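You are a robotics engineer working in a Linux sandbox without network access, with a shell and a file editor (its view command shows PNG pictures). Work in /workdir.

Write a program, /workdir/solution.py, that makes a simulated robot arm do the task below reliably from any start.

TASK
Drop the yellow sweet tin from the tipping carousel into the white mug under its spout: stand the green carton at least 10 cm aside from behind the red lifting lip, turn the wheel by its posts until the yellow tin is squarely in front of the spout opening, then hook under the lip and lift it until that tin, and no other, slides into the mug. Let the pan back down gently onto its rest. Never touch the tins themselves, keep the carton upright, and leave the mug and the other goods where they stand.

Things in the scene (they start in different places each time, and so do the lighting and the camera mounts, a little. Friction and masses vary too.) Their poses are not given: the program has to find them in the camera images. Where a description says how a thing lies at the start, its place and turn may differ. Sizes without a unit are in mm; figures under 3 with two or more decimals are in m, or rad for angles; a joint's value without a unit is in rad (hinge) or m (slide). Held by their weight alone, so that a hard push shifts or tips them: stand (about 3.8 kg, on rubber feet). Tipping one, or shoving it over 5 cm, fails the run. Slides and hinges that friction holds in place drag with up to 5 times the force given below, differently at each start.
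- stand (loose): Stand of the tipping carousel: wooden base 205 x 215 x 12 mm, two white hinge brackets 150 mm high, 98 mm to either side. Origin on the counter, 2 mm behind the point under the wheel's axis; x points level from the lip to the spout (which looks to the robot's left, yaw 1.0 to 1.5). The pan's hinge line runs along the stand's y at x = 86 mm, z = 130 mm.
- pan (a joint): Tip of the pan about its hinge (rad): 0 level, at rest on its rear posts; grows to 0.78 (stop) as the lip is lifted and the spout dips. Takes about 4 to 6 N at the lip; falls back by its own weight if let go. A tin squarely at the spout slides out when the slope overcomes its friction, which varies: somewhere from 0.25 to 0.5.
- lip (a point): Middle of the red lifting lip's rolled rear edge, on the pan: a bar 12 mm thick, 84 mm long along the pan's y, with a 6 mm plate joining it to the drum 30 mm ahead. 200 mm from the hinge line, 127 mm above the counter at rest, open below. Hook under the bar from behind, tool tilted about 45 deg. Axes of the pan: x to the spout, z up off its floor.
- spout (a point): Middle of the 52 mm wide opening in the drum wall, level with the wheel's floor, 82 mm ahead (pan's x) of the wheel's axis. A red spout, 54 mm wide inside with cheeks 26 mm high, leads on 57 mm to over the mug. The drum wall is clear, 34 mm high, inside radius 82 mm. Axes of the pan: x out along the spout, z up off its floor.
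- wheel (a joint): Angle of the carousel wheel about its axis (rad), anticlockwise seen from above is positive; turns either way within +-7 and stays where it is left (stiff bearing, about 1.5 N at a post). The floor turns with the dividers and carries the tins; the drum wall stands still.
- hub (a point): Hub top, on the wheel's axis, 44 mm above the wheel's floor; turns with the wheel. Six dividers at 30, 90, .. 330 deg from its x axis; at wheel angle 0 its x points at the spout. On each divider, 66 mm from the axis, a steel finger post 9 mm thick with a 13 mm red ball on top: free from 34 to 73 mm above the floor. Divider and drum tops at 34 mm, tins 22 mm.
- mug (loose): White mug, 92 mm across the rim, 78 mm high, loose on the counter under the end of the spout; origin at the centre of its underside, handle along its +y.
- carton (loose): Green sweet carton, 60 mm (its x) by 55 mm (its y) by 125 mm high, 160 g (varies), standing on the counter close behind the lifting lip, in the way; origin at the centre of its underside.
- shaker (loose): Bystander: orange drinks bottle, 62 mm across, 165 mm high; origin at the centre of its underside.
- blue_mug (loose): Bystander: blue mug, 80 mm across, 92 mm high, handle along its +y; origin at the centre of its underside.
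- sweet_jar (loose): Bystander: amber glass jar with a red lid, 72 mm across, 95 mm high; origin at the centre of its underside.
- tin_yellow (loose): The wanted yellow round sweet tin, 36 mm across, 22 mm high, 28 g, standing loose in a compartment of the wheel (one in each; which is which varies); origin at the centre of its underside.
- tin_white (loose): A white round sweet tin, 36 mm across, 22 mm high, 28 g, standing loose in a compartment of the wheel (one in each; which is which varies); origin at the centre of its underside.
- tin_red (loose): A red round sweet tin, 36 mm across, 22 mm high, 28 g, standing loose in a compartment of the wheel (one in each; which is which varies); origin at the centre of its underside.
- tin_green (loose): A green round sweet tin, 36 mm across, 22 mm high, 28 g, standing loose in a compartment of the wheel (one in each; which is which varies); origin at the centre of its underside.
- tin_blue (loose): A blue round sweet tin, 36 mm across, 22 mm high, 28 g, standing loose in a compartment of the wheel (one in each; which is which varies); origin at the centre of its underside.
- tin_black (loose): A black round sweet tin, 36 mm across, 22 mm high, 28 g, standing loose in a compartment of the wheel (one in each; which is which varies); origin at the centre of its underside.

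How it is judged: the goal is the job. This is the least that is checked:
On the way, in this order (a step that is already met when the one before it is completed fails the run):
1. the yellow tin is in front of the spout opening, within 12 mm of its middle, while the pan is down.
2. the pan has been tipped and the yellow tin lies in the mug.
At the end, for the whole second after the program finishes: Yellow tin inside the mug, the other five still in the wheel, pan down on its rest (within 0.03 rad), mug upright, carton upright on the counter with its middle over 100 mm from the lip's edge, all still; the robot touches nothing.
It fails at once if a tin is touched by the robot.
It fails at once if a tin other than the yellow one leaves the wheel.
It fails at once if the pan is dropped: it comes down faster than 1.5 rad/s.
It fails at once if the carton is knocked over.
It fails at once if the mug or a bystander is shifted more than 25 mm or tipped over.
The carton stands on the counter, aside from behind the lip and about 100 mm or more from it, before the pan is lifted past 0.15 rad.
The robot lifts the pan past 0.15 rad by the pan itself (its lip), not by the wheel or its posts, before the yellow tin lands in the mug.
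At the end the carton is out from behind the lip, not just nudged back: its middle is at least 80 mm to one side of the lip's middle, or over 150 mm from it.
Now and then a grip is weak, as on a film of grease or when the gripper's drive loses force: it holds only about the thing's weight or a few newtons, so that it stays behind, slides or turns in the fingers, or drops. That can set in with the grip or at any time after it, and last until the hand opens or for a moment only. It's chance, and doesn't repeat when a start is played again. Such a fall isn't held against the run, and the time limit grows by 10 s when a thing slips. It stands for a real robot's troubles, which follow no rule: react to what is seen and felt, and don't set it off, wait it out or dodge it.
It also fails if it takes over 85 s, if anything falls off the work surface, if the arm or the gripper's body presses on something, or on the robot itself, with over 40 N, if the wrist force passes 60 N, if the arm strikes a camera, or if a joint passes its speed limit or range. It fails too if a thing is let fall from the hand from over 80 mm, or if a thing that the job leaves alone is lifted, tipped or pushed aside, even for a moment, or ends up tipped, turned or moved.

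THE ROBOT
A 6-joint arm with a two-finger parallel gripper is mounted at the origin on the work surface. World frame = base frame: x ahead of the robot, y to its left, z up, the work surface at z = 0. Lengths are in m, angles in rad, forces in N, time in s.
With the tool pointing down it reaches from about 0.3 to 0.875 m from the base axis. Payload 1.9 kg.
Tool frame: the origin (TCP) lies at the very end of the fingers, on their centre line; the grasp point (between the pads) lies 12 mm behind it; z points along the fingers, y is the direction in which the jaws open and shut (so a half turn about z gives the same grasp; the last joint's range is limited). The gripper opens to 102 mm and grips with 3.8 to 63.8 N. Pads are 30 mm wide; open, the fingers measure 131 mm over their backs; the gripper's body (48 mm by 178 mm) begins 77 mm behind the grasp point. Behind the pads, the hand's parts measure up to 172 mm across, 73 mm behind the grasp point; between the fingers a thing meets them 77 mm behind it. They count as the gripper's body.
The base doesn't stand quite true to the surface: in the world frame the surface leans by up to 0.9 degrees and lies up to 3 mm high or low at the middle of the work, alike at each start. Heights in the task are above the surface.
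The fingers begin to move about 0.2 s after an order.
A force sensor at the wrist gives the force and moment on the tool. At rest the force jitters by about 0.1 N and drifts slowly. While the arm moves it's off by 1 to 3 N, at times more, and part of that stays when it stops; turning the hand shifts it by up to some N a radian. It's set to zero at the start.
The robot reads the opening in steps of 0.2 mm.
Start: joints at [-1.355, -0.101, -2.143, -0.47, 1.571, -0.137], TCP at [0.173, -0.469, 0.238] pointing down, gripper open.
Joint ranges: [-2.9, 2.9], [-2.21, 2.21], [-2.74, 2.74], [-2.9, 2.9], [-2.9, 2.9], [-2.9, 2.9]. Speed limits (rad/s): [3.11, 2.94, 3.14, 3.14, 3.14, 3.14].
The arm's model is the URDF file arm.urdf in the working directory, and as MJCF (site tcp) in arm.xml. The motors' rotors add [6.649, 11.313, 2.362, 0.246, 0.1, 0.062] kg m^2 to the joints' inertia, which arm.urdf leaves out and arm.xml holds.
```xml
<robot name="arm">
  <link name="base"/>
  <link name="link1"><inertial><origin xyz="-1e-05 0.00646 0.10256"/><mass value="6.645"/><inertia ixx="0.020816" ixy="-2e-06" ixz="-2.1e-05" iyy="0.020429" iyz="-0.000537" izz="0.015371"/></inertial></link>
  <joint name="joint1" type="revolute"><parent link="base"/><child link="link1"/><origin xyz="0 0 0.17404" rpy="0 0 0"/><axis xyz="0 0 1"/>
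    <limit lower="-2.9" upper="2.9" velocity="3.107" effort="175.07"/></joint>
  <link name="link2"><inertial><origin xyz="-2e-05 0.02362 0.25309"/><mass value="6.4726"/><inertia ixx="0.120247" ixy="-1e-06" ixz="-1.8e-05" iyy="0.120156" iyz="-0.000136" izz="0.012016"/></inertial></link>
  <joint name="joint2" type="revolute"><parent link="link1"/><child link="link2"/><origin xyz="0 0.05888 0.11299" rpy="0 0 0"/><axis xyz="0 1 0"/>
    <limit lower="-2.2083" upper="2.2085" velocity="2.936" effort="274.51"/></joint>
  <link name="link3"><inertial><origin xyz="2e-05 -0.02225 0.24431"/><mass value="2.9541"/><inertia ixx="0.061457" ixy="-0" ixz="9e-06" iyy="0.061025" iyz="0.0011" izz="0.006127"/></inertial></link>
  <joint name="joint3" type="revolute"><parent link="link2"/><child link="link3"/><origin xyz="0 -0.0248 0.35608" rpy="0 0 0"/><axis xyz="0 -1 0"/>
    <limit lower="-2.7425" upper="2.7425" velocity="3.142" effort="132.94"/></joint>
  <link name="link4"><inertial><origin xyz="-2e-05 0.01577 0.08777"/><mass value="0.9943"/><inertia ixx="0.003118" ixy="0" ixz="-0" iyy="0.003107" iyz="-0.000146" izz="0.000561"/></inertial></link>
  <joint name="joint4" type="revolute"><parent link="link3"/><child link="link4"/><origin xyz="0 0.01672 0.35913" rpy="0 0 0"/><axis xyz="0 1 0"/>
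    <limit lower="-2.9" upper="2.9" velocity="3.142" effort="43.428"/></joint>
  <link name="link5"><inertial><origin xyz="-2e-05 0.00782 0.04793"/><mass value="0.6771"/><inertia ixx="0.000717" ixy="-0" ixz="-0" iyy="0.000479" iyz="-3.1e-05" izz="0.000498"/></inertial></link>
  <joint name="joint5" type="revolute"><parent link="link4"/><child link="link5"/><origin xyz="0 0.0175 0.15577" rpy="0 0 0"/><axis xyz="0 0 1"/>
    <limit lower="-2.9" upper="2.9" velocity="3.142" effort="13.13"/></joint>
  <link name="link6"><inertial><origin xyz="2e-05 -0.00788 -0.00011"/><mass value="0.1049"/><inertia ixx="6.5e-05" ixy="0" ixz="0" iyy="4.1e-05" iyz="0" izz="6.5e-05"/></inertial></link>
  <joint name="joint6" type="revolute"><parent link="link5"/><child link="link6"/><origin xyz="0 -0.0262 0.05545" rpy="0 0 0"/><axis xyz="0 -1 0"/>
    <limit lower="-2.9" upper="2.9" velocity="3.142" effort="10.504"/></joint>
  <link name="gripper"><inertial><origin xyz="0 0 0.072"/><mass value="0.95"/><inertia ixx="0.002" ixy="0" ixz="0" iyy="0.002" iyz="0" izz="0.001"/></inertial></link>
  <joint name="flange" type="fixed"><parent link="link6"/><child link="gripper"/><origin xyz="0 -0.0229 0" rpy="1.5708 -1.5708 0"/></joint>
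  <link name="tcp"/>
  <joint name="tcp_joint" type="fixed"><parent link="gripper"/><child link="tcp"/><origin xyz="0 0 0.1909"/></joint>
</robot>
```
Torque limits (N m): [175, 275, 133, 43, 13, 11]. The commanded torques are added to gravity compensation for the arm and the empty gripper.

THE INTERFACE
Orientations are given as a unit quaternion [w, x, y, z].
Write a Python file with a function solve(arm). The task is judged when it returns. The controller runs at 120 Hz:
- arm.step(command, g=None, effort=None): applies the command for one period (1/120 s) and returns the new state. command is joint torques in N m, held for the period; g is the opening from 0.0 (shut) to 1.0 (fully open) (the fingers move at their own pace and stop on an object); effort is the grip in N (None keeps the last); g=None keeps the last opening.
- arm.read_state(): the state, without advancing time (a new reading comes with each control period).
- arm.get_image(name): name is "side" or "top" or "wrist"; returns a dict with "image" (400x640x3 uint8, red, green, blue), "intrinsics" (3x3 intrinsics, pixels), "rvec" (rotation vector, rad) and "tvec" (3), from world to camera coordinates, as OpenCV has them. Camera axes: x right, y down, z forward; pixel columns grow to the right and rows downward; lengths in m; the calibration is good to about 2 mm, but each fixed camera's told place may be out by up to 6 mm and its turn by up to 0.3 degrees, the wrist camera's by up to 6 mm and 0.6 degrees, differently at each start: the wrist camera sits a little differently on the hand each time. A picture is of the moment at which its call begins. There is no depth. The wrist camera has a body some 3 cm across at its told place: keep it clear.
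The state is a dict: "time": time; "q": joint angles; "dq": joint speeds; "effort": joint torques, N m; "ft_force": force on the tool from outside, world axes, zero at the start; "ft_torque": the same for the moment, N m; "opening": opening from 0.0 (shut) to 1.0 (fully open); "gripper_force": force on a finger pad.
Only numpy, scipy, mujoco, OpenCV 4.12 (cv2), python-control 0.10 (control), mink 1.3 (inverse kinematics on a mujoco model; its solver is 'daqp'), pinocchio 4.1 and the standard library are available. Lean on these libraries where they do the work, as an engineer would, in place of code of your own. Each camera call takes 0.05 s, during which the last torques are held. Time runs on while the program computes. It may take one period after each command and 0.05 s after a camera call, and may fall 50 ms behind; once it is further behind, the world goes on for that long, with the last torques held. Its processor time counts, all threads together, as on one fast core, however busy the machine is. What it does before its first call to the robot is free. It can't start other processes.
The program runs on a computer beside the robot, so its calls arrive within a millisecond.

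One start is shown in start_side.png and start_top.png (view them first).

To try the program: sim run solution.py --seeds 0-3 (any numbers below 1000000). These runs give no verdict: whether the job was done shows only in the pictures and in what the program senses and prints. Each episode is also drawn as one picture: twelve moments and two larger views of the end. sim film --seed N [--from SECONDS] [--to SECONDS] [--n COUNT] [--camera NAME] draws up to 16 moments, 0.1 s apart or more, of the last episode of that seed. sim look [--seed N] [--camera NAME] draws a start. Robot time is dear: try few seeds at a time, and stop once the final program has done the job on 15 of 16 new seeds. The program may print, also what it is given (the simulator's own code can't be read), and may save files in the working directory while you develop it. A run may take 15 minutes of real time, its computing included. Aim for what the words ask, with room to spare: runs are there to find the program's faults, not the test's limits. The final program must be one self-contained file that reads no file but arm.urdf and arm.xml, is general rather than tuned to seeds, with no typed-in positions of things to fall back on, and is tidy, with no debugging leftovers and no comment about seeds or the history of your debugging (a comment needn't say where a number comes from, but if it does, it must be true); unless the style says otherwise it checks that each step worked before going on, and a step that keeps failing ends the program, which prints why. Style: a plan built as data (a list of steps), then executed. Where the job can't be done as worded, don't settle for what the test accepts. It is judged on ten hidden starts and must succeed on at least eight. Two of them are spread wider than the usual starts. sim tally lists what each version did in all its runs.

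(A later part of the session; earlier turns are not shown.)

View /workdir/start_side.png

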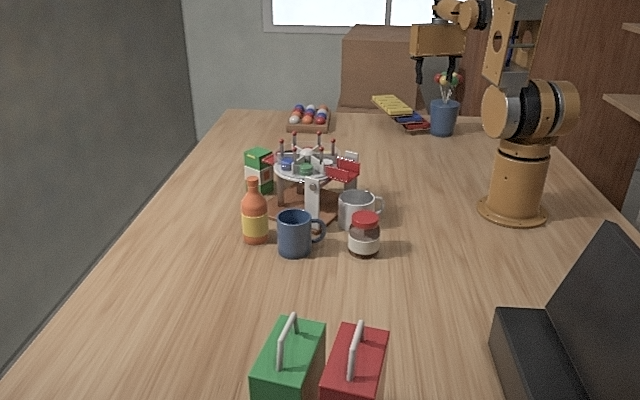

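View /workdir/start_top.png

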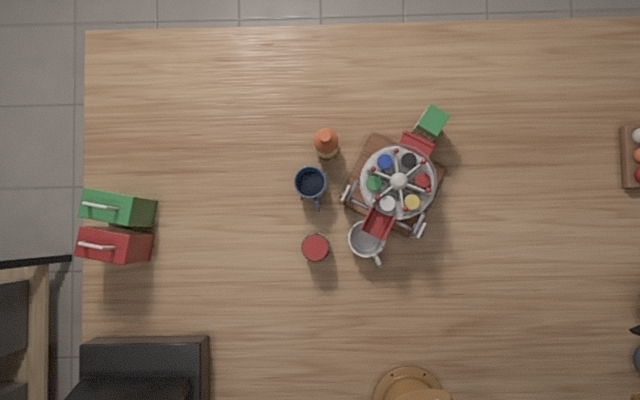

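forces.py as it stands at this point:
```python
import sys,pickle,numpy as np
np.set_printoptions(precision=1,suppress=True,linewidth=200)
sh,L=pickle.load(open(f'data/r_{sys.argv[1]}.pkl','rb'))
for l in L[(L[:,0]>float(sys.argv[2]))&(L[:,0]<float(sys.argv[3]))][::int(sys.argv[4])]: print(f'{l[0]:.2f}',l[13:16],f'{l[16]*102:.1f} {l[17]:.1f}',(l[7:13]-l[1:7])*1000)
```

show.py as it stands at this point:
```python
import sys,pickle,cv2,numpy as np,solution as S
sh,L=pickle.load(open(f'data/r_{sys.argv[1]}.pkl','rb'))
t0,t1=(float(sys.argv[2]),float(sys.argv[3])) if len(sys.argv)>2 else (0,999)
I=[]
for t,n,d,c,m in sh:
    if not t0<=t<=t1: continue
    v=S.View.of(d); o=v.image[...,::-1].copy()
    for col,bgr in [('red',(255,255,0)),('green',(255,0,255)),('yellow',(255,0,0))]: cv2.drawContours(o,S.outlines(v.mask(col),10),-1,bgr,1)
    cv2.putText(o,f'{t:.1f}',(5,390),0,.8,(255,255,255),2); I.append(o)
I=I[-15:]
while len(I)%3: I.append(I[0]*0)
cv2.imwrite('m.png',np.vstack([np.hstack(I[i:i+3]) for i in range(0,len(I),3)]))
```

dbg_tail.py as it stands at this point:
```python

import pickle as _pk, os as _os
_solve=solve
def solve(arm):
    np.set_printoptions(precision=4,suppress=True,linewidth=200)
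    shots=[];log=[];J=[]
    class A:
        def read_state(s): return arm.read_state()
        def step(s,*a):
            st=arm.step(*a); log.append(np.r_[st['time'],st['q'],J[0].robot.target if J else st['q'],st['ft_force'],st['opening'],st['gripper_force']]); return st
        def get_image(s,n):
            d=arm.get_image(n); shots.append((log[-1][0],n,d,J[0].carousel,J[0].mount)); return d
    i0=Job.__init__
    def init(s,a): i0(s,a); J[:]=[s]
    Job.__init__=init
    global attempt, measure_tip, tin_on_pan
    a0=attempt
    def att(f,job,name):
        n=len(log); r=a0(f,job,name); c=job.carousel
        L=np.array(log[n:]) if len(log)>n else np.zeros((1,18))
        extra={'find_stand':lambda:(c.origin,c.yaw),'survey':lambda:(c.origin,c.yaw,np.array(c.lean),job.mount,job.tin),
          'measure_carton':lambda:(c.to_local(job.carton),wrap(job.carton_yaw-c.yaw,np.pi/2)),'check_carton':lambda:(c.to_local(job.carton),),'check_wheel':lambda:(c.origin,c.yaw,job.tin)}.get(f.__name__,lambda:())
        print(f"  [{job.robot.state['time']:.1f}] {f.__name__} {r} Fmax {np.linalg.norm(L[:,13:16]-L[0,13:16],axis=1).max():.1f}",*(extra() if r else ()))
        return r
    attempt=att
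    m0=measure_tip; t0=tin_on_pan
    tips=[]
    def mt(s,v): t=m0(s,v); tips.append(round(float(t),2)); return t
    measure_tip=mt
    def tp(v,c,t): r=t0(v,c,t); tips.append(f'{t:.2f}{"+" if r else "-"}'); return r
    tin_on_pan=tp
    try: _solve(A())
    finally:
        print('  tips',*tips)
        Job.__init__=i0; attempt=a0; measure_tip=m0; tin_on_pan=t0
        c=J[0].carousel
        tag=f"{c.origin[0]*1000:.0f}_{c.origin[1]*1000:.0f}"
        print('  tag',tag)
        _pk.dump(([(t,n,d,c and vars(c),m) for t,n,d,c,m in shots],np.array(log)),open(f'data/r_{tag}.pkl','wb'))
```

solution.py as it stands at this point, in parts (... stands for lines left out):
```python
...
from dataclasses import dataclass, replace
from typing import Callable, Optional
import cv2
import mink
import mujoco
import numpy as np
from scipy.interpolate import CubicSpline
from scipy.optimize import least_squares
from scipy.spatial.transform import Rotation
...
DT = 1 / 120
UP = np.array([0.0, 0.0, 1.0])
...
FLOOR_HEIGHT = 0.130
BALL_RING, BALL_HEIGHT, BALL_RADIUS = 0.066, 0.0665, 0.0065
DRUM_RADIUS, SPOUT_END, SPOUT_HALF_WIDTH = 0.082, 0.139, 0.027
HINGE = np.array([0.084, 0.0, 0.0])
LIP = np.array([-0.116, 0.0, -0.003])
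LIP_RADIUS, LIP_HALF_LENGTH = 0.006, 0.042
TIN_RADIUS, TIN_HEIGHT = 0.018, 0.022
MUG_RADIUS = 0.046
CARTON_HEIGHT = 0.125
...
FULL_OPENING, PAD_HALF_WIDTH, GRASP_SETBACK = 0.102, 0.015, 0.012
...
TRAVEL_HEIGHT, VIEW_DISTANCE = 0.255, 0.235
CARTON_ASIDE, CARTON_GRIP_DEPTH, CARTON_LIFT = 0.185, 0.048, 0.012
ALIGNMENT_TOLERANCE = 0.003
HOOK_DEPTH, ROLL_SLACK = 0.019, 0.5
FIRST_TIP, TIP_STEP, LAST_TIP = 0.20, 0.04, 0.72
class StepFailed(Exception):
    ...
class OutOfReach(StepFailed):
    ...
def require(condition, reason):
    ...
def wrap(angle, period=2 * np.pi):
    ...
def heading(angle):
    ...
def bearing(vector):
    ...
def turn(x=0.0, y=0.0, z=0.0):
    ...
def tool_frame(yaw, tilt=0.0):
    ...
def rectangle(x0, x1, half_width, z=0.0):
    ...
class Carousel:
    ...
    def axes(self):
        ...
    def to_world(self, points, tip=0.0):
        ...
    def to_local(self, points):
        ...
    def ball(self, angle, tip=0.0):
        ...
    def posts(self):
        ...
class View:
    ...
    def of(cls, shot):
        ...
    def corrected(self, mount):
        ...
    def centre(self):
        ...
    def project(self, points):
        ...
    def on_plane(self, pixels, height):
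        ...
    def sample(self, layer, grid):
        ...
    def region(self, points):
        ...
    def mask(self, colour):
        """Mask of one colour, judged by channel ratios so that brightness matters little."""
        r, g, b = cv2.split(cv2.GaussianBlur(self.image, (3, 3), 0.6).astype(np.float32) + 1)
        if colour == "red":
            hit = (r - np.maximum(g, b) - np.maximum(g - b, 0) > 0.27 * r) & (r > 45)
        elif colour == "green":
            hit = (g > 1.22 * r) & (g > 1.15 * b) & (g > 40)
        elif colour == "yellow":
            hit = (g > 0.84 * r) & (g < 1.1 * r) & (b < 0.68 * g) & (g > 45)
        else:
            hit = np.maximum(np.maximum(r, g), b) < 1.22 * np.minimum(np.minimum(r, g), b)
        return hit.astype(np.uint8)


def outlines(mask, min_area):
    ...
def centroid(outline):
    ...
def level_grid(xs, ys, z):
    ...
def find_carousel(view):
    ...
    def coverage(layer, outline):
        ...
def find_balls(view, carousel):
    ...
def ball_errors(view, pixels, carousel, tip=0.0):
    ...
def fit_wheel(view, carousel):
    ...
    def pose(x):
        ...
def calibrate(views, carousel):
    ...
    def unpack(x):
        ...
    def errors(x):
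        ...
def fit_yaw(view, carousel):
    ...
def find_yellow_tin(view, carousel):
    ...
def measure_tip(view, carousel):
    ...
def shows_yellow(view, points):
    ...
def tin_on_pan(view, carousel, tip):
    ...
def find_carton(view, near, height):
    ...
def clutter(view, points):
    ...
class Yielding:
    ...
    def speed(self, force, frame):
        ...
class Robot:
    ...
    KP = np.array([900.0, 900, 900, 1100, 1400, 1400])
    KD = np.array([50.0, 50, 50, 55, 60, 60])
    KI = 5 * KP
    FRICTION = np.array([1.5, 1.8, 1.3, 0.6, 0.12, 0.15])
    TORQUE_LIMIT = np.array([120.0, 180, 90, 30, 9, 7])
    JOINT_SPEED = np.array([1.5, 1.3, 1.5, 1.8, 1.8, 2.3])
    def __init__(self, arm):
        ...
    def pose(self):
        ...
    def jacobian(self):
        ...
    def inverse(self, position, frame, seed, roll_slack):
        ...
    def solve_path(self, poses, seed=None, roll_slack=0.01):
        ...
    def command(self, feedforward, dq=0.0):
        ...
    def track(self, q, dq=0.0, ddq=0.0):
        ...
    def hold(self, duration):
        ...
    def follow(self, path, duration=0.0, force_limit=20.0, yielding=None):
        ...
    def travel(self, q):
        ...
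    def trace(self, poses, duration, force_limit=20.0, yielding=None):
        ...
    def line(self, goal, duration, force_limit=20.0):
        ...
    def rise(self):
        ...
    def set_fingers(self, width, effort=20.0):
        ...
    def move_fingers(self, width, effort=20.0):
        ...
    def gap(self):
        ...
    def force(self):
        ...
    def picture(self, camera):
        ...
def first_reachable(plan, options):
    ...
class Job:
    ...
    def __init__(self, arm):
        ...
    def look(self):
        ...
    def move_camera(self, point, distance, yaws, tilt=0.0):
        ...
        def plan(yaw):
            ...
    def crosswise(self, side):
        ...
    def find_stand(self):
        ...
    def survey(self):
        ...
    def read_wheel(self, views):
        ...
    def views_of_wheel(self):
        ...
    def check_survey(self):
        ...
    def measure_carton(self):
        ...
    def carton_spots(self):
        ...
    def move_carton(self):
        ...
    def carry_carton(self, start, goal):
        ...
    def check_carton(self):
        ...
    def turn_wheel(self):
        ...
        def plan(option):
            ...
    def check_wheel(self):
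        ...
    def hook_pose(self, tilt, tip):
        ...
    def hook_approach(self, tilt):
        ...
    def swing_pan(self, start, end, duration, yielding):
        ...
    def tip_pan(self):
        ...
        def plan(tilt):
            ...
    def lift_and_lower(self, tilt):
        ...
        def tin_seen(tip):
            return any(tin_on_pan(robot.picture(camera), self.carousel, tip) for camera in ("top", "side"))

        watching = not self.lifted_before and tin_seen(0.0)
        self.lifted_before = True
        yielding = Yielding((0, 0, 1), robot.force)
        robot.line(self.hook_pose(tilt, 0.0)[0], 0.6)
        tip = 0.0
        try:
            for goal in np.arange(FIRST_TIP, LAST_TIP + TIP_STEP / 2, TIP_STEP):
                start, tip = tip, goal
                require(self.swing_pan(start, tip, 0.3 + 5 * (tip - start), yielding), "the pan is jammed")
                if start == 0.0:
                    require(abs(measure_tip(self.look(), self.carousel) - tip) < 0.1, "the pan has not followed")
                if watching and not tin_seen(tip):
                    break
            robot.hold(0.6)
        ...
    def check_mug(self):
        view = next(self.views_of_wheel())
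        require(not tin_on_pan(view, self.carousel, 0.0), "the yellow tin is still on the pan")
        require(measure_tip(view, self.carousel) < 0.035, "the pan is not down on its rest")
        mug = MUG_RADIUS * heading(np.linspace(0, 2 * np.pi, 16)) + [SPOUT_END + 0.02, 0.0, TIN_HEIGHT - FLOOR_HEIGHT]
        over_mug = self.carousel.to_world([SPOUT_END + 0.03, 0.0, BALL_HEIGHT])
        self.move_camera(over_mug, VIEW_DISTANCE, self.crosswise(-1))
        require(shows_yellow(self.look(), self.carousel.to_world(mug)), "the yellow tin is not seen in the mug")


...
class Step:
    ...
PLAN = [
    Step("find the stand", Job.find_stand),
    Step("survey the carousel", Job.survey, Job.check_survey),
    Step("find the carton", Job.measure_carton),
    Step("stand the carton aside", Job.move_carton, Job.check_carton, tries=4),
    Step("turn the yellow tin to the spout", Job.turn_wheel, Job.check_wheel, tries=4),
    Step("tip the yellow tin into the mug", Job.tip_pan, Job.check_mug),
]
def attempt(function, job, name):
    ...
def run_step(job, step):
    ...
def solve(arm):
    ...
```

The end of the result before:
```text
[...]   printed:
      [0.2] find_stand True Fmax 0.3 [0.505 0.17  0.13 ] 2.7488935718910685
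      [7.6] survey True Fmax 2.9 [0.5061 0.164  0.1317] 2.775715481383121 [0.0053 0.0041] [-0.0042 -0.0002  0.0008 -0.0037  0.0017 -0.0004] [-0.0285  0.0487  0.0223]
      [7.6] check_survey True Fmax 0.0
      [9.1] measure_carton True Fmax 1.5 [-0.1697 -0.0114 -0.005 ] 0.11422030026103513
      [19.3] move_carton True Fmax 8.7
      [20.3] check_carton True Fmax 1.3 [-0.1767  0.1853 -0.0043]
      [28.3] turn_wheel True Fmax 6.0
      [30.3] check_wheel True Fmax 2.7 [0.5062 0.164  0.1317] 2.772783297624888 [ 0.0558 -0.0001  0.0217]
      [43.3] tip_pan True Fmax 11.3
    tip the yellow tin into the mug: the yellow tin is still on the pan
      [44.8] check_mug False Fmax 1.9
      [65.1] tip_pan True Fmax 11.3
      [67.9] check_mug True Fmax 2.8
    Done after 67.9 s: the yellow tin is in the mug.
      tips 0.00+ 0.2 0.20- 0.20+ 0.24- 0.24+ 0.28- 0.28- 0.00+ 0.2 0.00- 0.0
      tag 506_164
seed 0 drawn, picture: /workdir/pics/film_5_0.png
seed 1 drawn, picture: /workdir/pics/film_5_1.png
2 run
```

```bash
cd /workdir; cat > crop.py <<'E'
import sys,pickle,cv2,numpy as np,solution as S
I=[]
for tag in sys.argv[1:]:
  sh,L=pickle.load(open(f'data/r_{tag}.pkl','rb'))
  for t,n,d,c,m in sh[2:]:
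    if n=='wrist': continue
    v=S.View.of(d); c=S.Carousel(**c); u,w=v.project(c.to_world([.07,0,0])).astype(int)
    o=v.image[...,::-1].copy(); k=v.mask('yellow')
    o=cv2.resize(o[w-40:w+40,u-40:u+40],None,fx=3,fy=3,interpolation=cv2.INTER_CUBIC); k=cv2.resize(k[w-40:w+40,u-40:u+40],None,fx=3,fy=3,interpolation=0)
    cv2.drawContours(o,S.outlines(k,0),-1,(255,0,0),1)
    cv2.putText(o,f'{t:.1f}',(5,230),0,.6,(255,255,255),1); I.append(o)
while len(I)%7: I.append(I[0]*0)
cv2.imwrite('m.png',np.vstack([np.hstack(I[i:i+7]) for i in range(0,len(I),7)]))
E
python3 crop.py 551_-7 506_164; python3 forces.py 551_-7 32 44 30
```

View /workdir/m.png

View /workdir/pics/film_5_1.png

```text
32.01 [-0.6 -2.5 -0.9] 4.0 0.0 [ 0.1 -0.   0.1 -0.2  0.3  0.8]
32.31 [ 0.2 -3.1 -1.2] 4.0 0.0 [ 0.   0.2  0.1 -0.3  0.1  0.2]
32.56 [-0.2 -2.8 -0.9] 4.0 0.0 [-0.1  0.5  0.5 -0.2 -0.1 -0.3]
32.81 [-0.1 -2.9 -1.5] 4.0 0.3 [ 0.1 -0.1 -0.3 -0.4  0.2  0.2]
33.06 [ 0.1 -4.1 -6.8] 4.0 2.6 [0.  0.  0.8 2.  0.3 0. ]
33.31 [ 2.7 -5.8 -7.3] 4.0 3.7 [ 0.1  0.4 -0.1  1.4  0.6 -0.2]
33.56 [ 5.2 -9.  -6. ] 4.0 4.3 [ 0.1  0.5 -0.6  1.1  0.9 -0.3]
33.81 [ 6.9 -9.6 -5. ] 4.0 5.0 [ 0.   0.4 -0.2  0.5  0.9 -0.1]
34.06 [ 5.4 -9.1 -5.5] 4.0 4.5 [ 0.  -0.1  0.1  0.2  0.4  0.1]
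34.31 [ 4.3 -8.8 -5.4] 4.0 4.3 [-0.1 -0.1  0.   0.1  0.4  0.1]
34.66 [ 5.  -9.  -5.2] 4.0 4.6 [-0.   0.4 -0.3 -1.1 -0.1 -0.1]
34.91 [ 4.4 -9.  -5.1] 4.0 4.2 [ 0.   0.   0.1 -0.1 -0.  -0. ]
35.21 [ 4.5 -9.1 -5.5] 4.0 4.3 [-0.   0.1 -0.  -0.3  0.1 -0. ]
35.46 [ 4.2 -9.4 -4.7] 4.0 4.2 [-0.   0.3 -0.1 -0.6 -0.  -0. ]
35.71 [ 3.2 -9.  -5. ] 4.0 3.8 [ 0.   0.   0.1  0.1 -0.   0.1]
36.01 [ 4.2 -9.1 -4.4] 4.0 4.1 [-0.   0.5 -0.2 -0.8  0.1 -0.2]
36.26 [ 3.2 -8.6 -4.9] 4.0 3.7 [ 0.  -0.1  0.1  0.2 -0.   0.1]
36.56 [ 4.3 -9.  -4.9] 4.0 3.9 [-0.1  0.3 -0.1 -0.6  0.1  0.1]
36.81 [ 3.7 -9.1 -4. ] 4.0 3.8 [-0.   0.2 -0.1 -0.4 -0.  -0. ]
37.11 [ 2.6 -8.8 -4.6] 4.0 3.5 [-0.  -0.1  0.   0.3  0.1  0. ]
37.41 [ 4.  -8.9 -4.1] 4.0 3.8 [-0.1  0.5  0.  -0.7 -0.1 -0.2]
37.66 [ 2.8 -8.6 -4.5] 4.0 3.4 [ 0.  -0.1  0.   0.  -0.1  0.1]
38.01 [ 3.4 -8.7 -4.5] 4.0 3.6 [-0.1  0.1 -0.  -0.3  0.   0.2]
38.26 [ 2.9 -8.5 -3.6] 4.0 3.3 [-0.1  0.3 -0.2 -0.7  0.  -0. ]
38.56 [ 2.7 -8.4 -4.1] 4.0 3.2 [-0.  -0.1 -0.3 -0.1  0.1  0.1]
38.86 [ 2.4 -7.1 -4.1] 4.0 3.0 [-0.1  0.5 -0.4 -1.2 -0.6 -0.3]
39.11 [ 1.7 -5.8 -4.5] 4.0 2.7 [-0.1  0.  -0.1 -0.1 -0.7  0.1]
39.46 [ 2.1 -5.9 -4.1] 4.0 2.6 [-0.1 -0.  -0.  -0.1 -0.8  0.1]
39.71 [ 2.  -6.1 -4.2] 4.0 2.7 [-0.1 -0.  -0.  -0.1 -0.7  0. ]
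39.96 [ 2.1 -5.6 -4.3] 4.0 2.7 [-0.  -0.  -0.  -0.1 -0.6  0. ]
40.21 [ 3.1 -6.1 -2.9] 4.0 2.4 [-0.2  0.3  0.1 -0.5 -0.5 -0.1]
40.46 [ 3. -5. -3.] 4.0 2.3 [ 0.  -0.2  0.4 -0.  -0.6 -0.7]
40.71 [ 1.8 -3.8 -3.7] 4.0 1.8 [-0.  -0.4  0.2 -0.3 -0.5 -1.6]
40.96 [ 0.8 -3.2 -4.4] 4.0 1.6 [ 0.1 -0.7  0.  -0.1  0.1 -0.1]
41.21 [-0.2 -3.4 -4.4] 4.0 1.6 [ 0.  -0.7 -0.5  0.2  0.9  0.1]
41.46 [ 0.2 -3.9 -5.4] 4.0 1.7 [ 0.  -0.6  0.3  0.8  0.5 -0. ]
41.71 [ 0.  -3.9 -5.3] 4.0 1.7 [ 0.  -0.5  0.4  0.9 -0.  -0.1]
41.96 [-0.  -3.9 -4.9] 4.0 1.8 [-0.  -0.4  0.4  0.9 -0.  -0.1]
42.21 [ 0.7 -3.1 -5.2] 4.0 1.9 [ 0.  -0.3  0.4  0.7 -0.1 -0.1]
42.46 [ 0.5 -3.5 -5.6] 4.0 1.9 [ 0.1 -0.1  0.1  0.4 -0.2 -0.1]
42.71 [ 1.1 -3.6 -3. ] 4.0 1.3 [ 0.1  0.1 -0.2 -0.2 -0.2 -0.1]
42.96 [ 0.9 -3.6 -1.2] 4.0 0.6 [ 0.2  0.  -0.2 -0.7 -0.1  0.1]
43.21 [-0.4 -2.7 -0.9] 4.0 0.0 [-0.3 -0.6 -0.1 -0.2 -0.9  0.5]
43.46 [-0.5 -2.7 -0.8] 4.0 0.0 [-0.2  0.1  0.2 -0.2 -0.4 -0. ]
43.71 [-0.4 -2.6 -1. ] 4.0 0.0 [ 0.4 -1.8 -3.2  0.1  0.6  1.2]
43.96 [ 0.1 -3.3 -0.7] 4.0 0.0 [ 0.3 -1.6 -3.1 -1.1  0.3  0.4]
```

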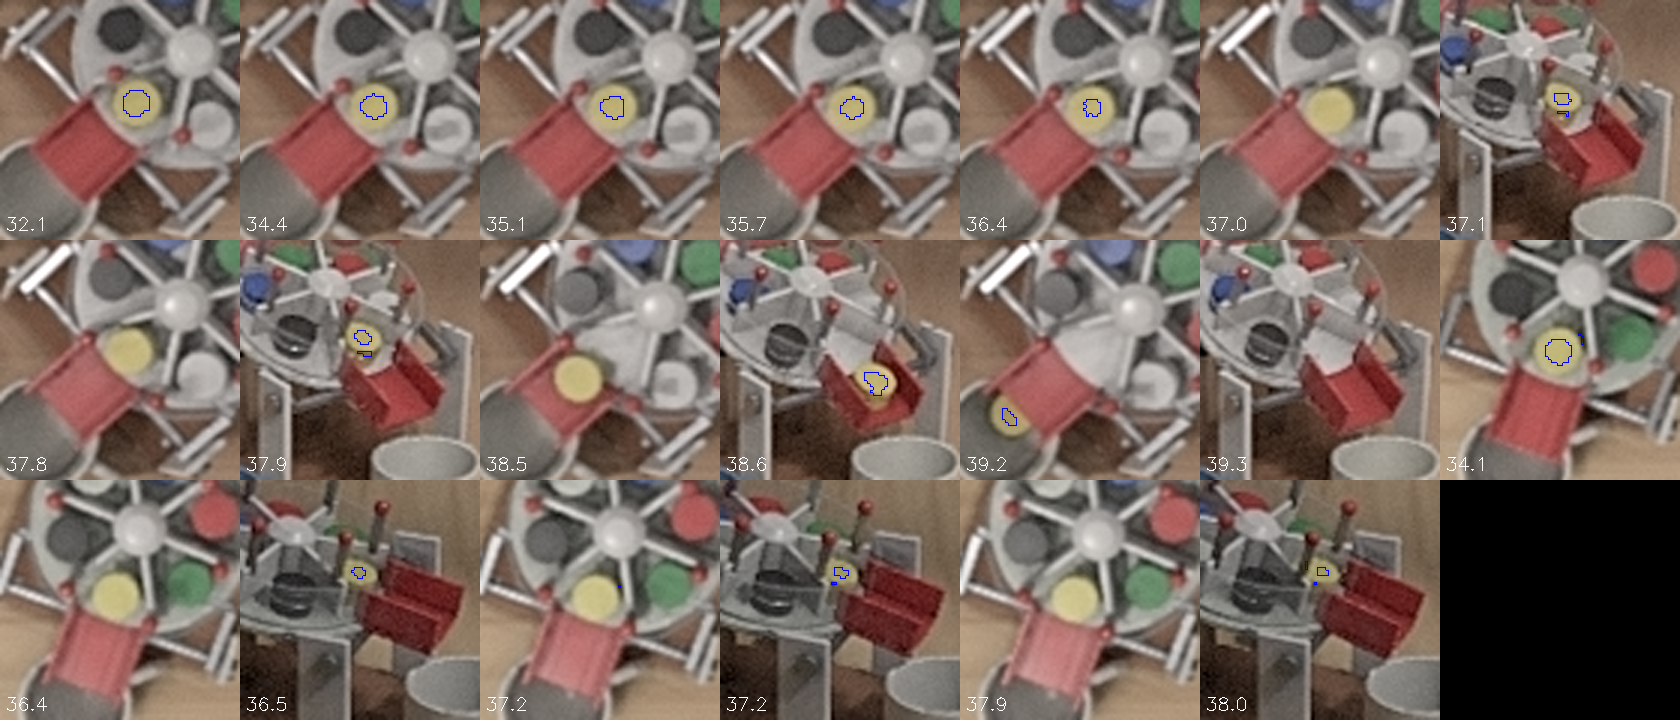

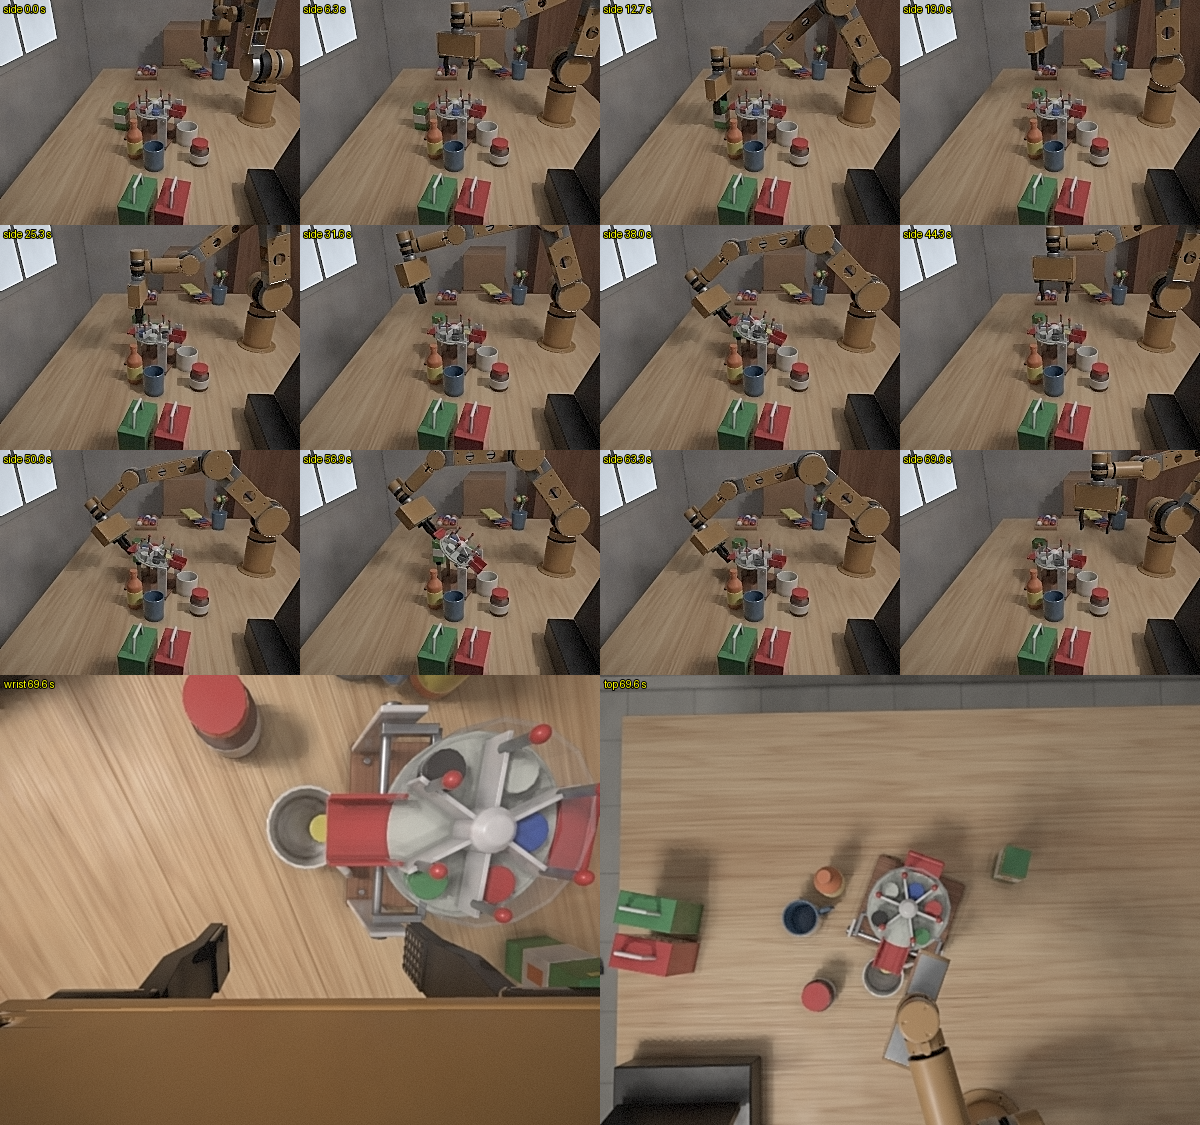

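```bash
cd /workdir; python3 - <<'E'
s=open('solution.py').read()
def rep(a,b):
    global s
    assert s.count(a)==1,(a,s.count(a))
    s=s.replace(a,b)
rep("(g > 0.84 * r) & (g < 1.1 * r) & (b < 0.68 * g) & (g > 45)","(g - b - 2 * np.abs(r - g) > 0.1 * g) & (b < 0.84 * g) & (g > 45)")
rep('''                if watching and not tin_seen(tip):
                    break
            robot.hold(0.6)''','''                empty_looks = empty_looks + 1 if watching and not tin_seen(tip) else 0
                if empty_looks == 2:
                    break
            robot.hold(0.4)''')
rep("        tip = 0.0\n        try","        tip, empty_looks = 0.0, 0\n        try")
rep("[SPOUT_END + 0.03, 0.0, BALL_HEIGHT]","[SPOUT_END + 0.05, 0.0, BALL_HEIGHT]")
open('solution.py','w').write(s)
E
python3 crop.py 551_-7 506_164; cp m.png m2.png; python3 show.py 506_164
```

View /workdir/m2.png

```bash
cd /workdir; cat solution.py dbg_tail.py > dbg.py; sim run dbg.py --seeds 2-7
```

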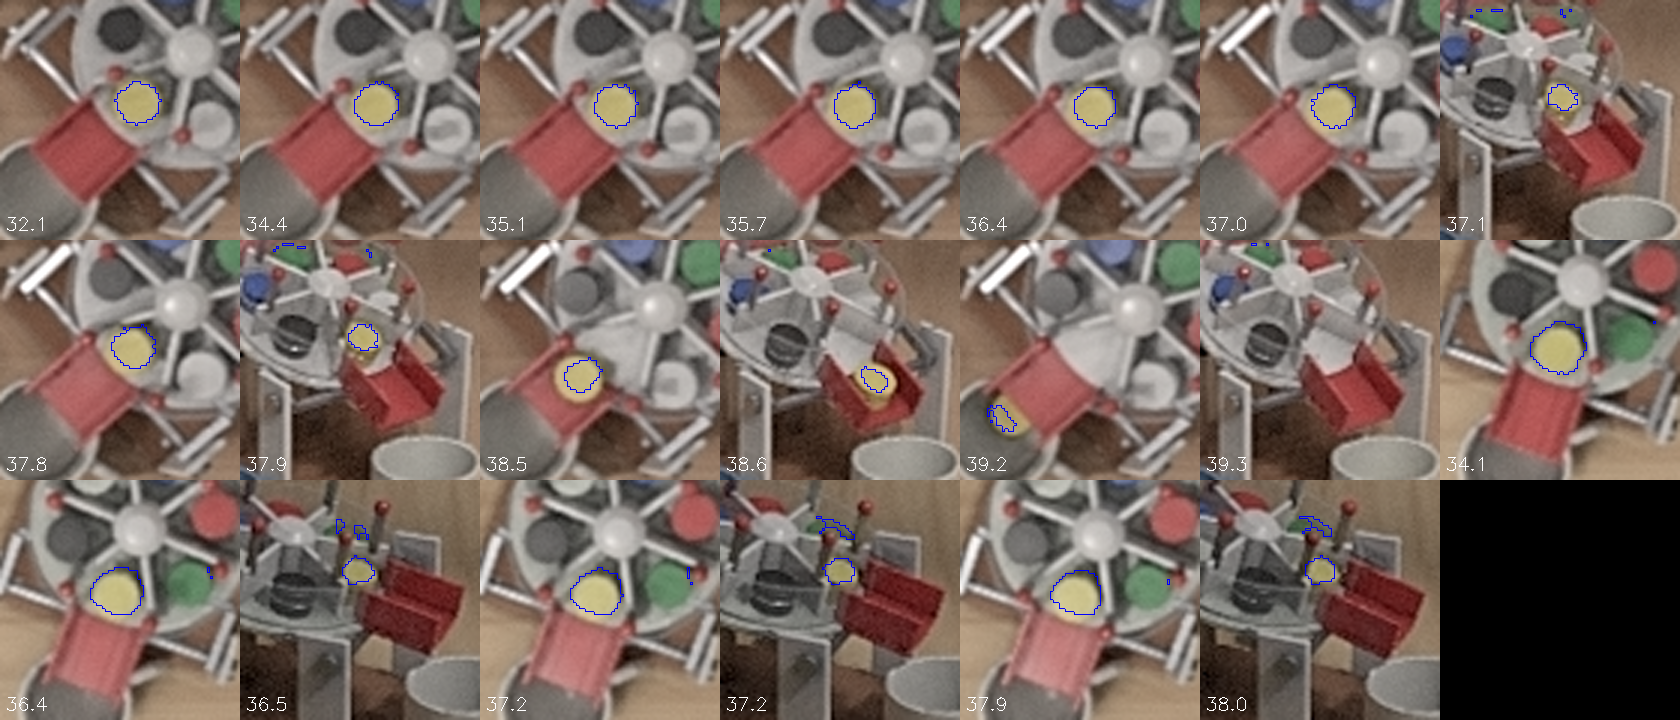

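```text
seed 2: ran (56.35 s, 0.07 s of it while the program computed)
  peaks (forces smoothed over 0.04 s; joint_speed as a share of its limit): {'wrist_N': 12.81, 'joint_speed': 0.73}
  printed:
      [0.2] find_stand True Fmax 0.3 [0.615 0.125 0.13 ] 2.356194490192345
      [7.8] survey True Fmax 2.7 [0.6082 0.1258 0.1304] 2.339920995709982 [0.0025 0.0082] [-0.0007  0.0045  0.0003  0.0013  0.0037  0.002 ] [-0.0283  0.0492  0.022 ]
      [7.8] check_survey True Fmax 0.0
      [9.3] measure_carton True Fmax 1.7 [-0.173   0.0108 -0.005 ] 0.13557292472674343
      [19.6] move_carton True Fmax 5.6
      [20.7] check_carton True Fmax 1.2 [-0.1765  0.1849 -0.0057]
      [28.6] turn_wheel True Fmax 7.2
      [31.4] check_wheel True Fmax 1.7 [0.6082 0.1259 0.1304] 2.3367962812572145 [ 0.0563 -0.0001  0.0216]
      [51.9] tip_pan True Fmax 13.3
      [54.7] check_mug True Fmax 2.5
    Done after 54.7 s: the yellow tin is in the mug.
      tips 0.00- 0.00- 0.19 0.00- 0.0
      tag 608_126
seed 3: ran (23.77 s)
  peaks (forces smoothed over 0.04 s; joint_speed as a share of its limit): {'wrist_N': 1.43, 'joint_speed': 0.73}
  printed:
      [0.2] find_stand True Fmax 0.4 [ 0.55 -0.02  0.13] 2.617993877991494
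    survey the carousel: the yellow tin is not seen in the wheel
      [7.3] survey False Fmax 3.5
    survey the carousel: the yellow tin is not seen in the wheel
      [11.0] check_survey False Fmax 1.2
    survey the carousel: the yellow tin is not seen in the wheel
      [18.4] survey False Fmax 1.9
    survey the carousel: the yellow tin is not seen in the wheel
      [22.1] check_survey False Fmax 1.4
    Stopped: could not survey the carousel in 2 tries.
      tips
      tag 552_-14
seed 4: ran (54.42 s, 0.07 s of it while the program computed)
  peaks (forces smoothed over 0.04 s; joint_speed as a share of its limit): {'wrist_N': 10.8, 'joint_speed': 0.73}
  printed:
      [0.2] find_stand True Fmax 0.2 [0.515 0.135 0.13 ] 2.356194490192345
      [7.8] survey True Fmax 2.9 [0.5183 0.1344 0.1311] 2.3459599708818684 [0.0035 0.0071] [ 0.0014  0.0002 -0.0008  0.0002 -0.0019  0.0049] [0.0258 0.0489 0.0217]
      [7.8] check_survey True Fmax 0.0
      [9.3] measure_carton True Fmax 2.1 [-0.1692  0.0044 -0.005 ] 0.014294907866465811
      [19.6] move_carton True Fmax 11.4
      [20.7] check_carton True Fmax 0.9 [-0.1767  0.1845 -0.0054]
      [27.5] turn_wheel True Fmax 4.8
      [29.5] check_wheel True Fmax 2.0 [0.5183 0.1346 0.1311] 2.345488641544514 [ 0.0571 -0.0026  0.0216]
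      [49.9] tip_pan True Fmax 10.5
      [52.8] check_mug True Fmax 2.7
    Done after 52.8 s: the yellow tin is in the mug.
      tips 0.00- 0.00- 0.2 0.00- 0.0
      tag 518_135
seed 5: ran (54.39 s, 0.1 s of it while the program computed)
  peaks (forces smoothed over 0.04 s; joint_speed as a share of its limit): {'wrist_N': 11.39, 'joint_speed': 0.73}
  printed:
      [0.2] find_stand True Fmax 0.4 [0.51  0.235 0.13 ] 2.4870941840919194
      [7.8] survey True Fmax 3.5 [0.5082 0.2303 0.1323] 2.431266608223288 [0.0106 0.0026] [ 0.0035  0.0021 -0.0001  0.0021 -0.0041  0.0018] [-0.0282 -0.049   0.0219]
      [7.8] check_survey True Fmax 0.0
      [9.3] measure_carton True Fmax 1.8 [-0.1673 -0.0158 -0.0051] -0.015306921585984679
      [19.5] move_carton True Fmax 6.9
      [20.6] check_carton True Fmax 1.2 [-0.1771  0.1848 -0.0037]
      [28.6] turn_wheel True Fmax 4.2
      [29.5] check_wheel True Fmax 1.1 [0.5083 0.2302 0.1323] 2.429849922605199 [0.0573 0.0001 0.0215]
      [49.9] tip_pan True Fmax 13.6
      [52.7] check_mug True Fmax 2.8
    Done after 52.7 s: the yellow tin is in the mug.
      tips 0.00- 0.00- 0.2 0.00- 0.0
      tag 508_230
seed 6: ran (59.0 s, 0.09 s of it while the program computed)
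  peaks (forces smoothed over 0.04 s; joint_speed as a share of its limit): {'wrist_N': 12.61, 'joint_speed': 0.73}
  printed:
      [0.2] find_stand True Fmax 0.4 [0.57 0.12 0.13] 2.4870941840919194
      [7.7] survey True Fmax 3.0 [0.5721 0.1236 0.1305] 2.492590600287681 [0.0027 0.0108] [-0.0015 -0.0007 -0.0002  0.0023  0.0011 -0.0038] [0.0284 0.0485 0.0215]
      [7.7] check_survey True Fmax 0.0
      [9.2] measure_carton True Fmax 1.9 [-0.1706  0.0026 -0.005 ] -0.03293702885669281
    stand the carton aside: the carton slipped in the fingers
      [17.4] move_carton False Fmax 4.6
    stand the carton aside: the carton stands only 2 mm aside
      [18.5] check_carton False Fmax 1.1
      [28.9] move_carton True Fmax 3.8
      [29.9] check_carton True Fmax 1.3 [-0.1765  0.1846 -0.0057]
      [36.6] turn_wheel True Fmax 7.1
      [38.4] check_wheel True Fmax 1.9 [0.5722 0.1236 0.1305] 2.4913774002975035 [0.0564 0.0003 0.0214]
      [54.5] tip_pan True Fmax 14.2
      [57.3] check_mug True Fmax 2.8
    Done after 57.3 s: the yellow tin is in the mug.
      tips 0.00+ 0.19 0.20+ 0.24+ 0.28+ 0.32+ 0.36+ 0.40- 0.40- 0.44- 0.44- 0.00- 0.0
      tag 572_124
seed 7: ran (51.2 s, 0.08 s of it while the program computed)
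  peaks (forces smoothed over 0.04 s; joint_speed as a share of its limit): {'wrist_N': 10.71, 'joint_speed': 0.73}
  printed:
      [0.2] find_stand True Fmax 0.2 [0.445 0.205 0.13 ] 2.356194490192345
      [7.8] survey True Fmax 4.1 [0.4471 0.2107 0.1324] 2.41425333461557 [0.0007 0.0083] [-0.004   0.     -0.0004 -0.0011  0.0001 -0.0012] [0.0281 0.0489 0.0216]
      [7.8] check_survey True Fmax 0.0
      [9.3] measure_carton True Fmax 1.5 [-0.169  -0.0066 -0.0049] -0.12057375469369047
      [19.7] move_carton True Fmax 7.7
      [20.8] check_carton True Fmax 1.4 [-0.1769  0.1855 -0.0058]
      [27.6] turn_wheel True Fmax 5.2
      [29.7] check_wheel True Fmax 2.2 [0.4471 0.2107 0.1324] 2.4164727634720617 [ 0.0552 -0.0004  0.0216]
      [46.6] tip_pan True Fmax 12.3
      [49.5] check_mug True Fmax 3.0
    Done after 49.5 s: the yellow tin is in the mug.
      tips 0.00+ 0.19 0.20+ 0.24+ 0.28+ 0.32+ 0.36+ 0.40+ 0.44- 0.44- 0.48- 0.48- 0.00- 0.0
      tag 447_211
seed 2 drawn, picture: /workdir/pics/film_11_2.png
seed 3 drawn, picture: /workdir/pics/film_11_3.png
seed 4 drawn, picture: /workdir/pics/film_11_4.png
seed 5 drawn, picture: /workdir/pics/film_11_5.png
seed 6 drawn, picture: /workdir/pics/film_11_6.png
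seed 7 drawn, picture: /workdir/pics/film_11_7.png
6 run
```

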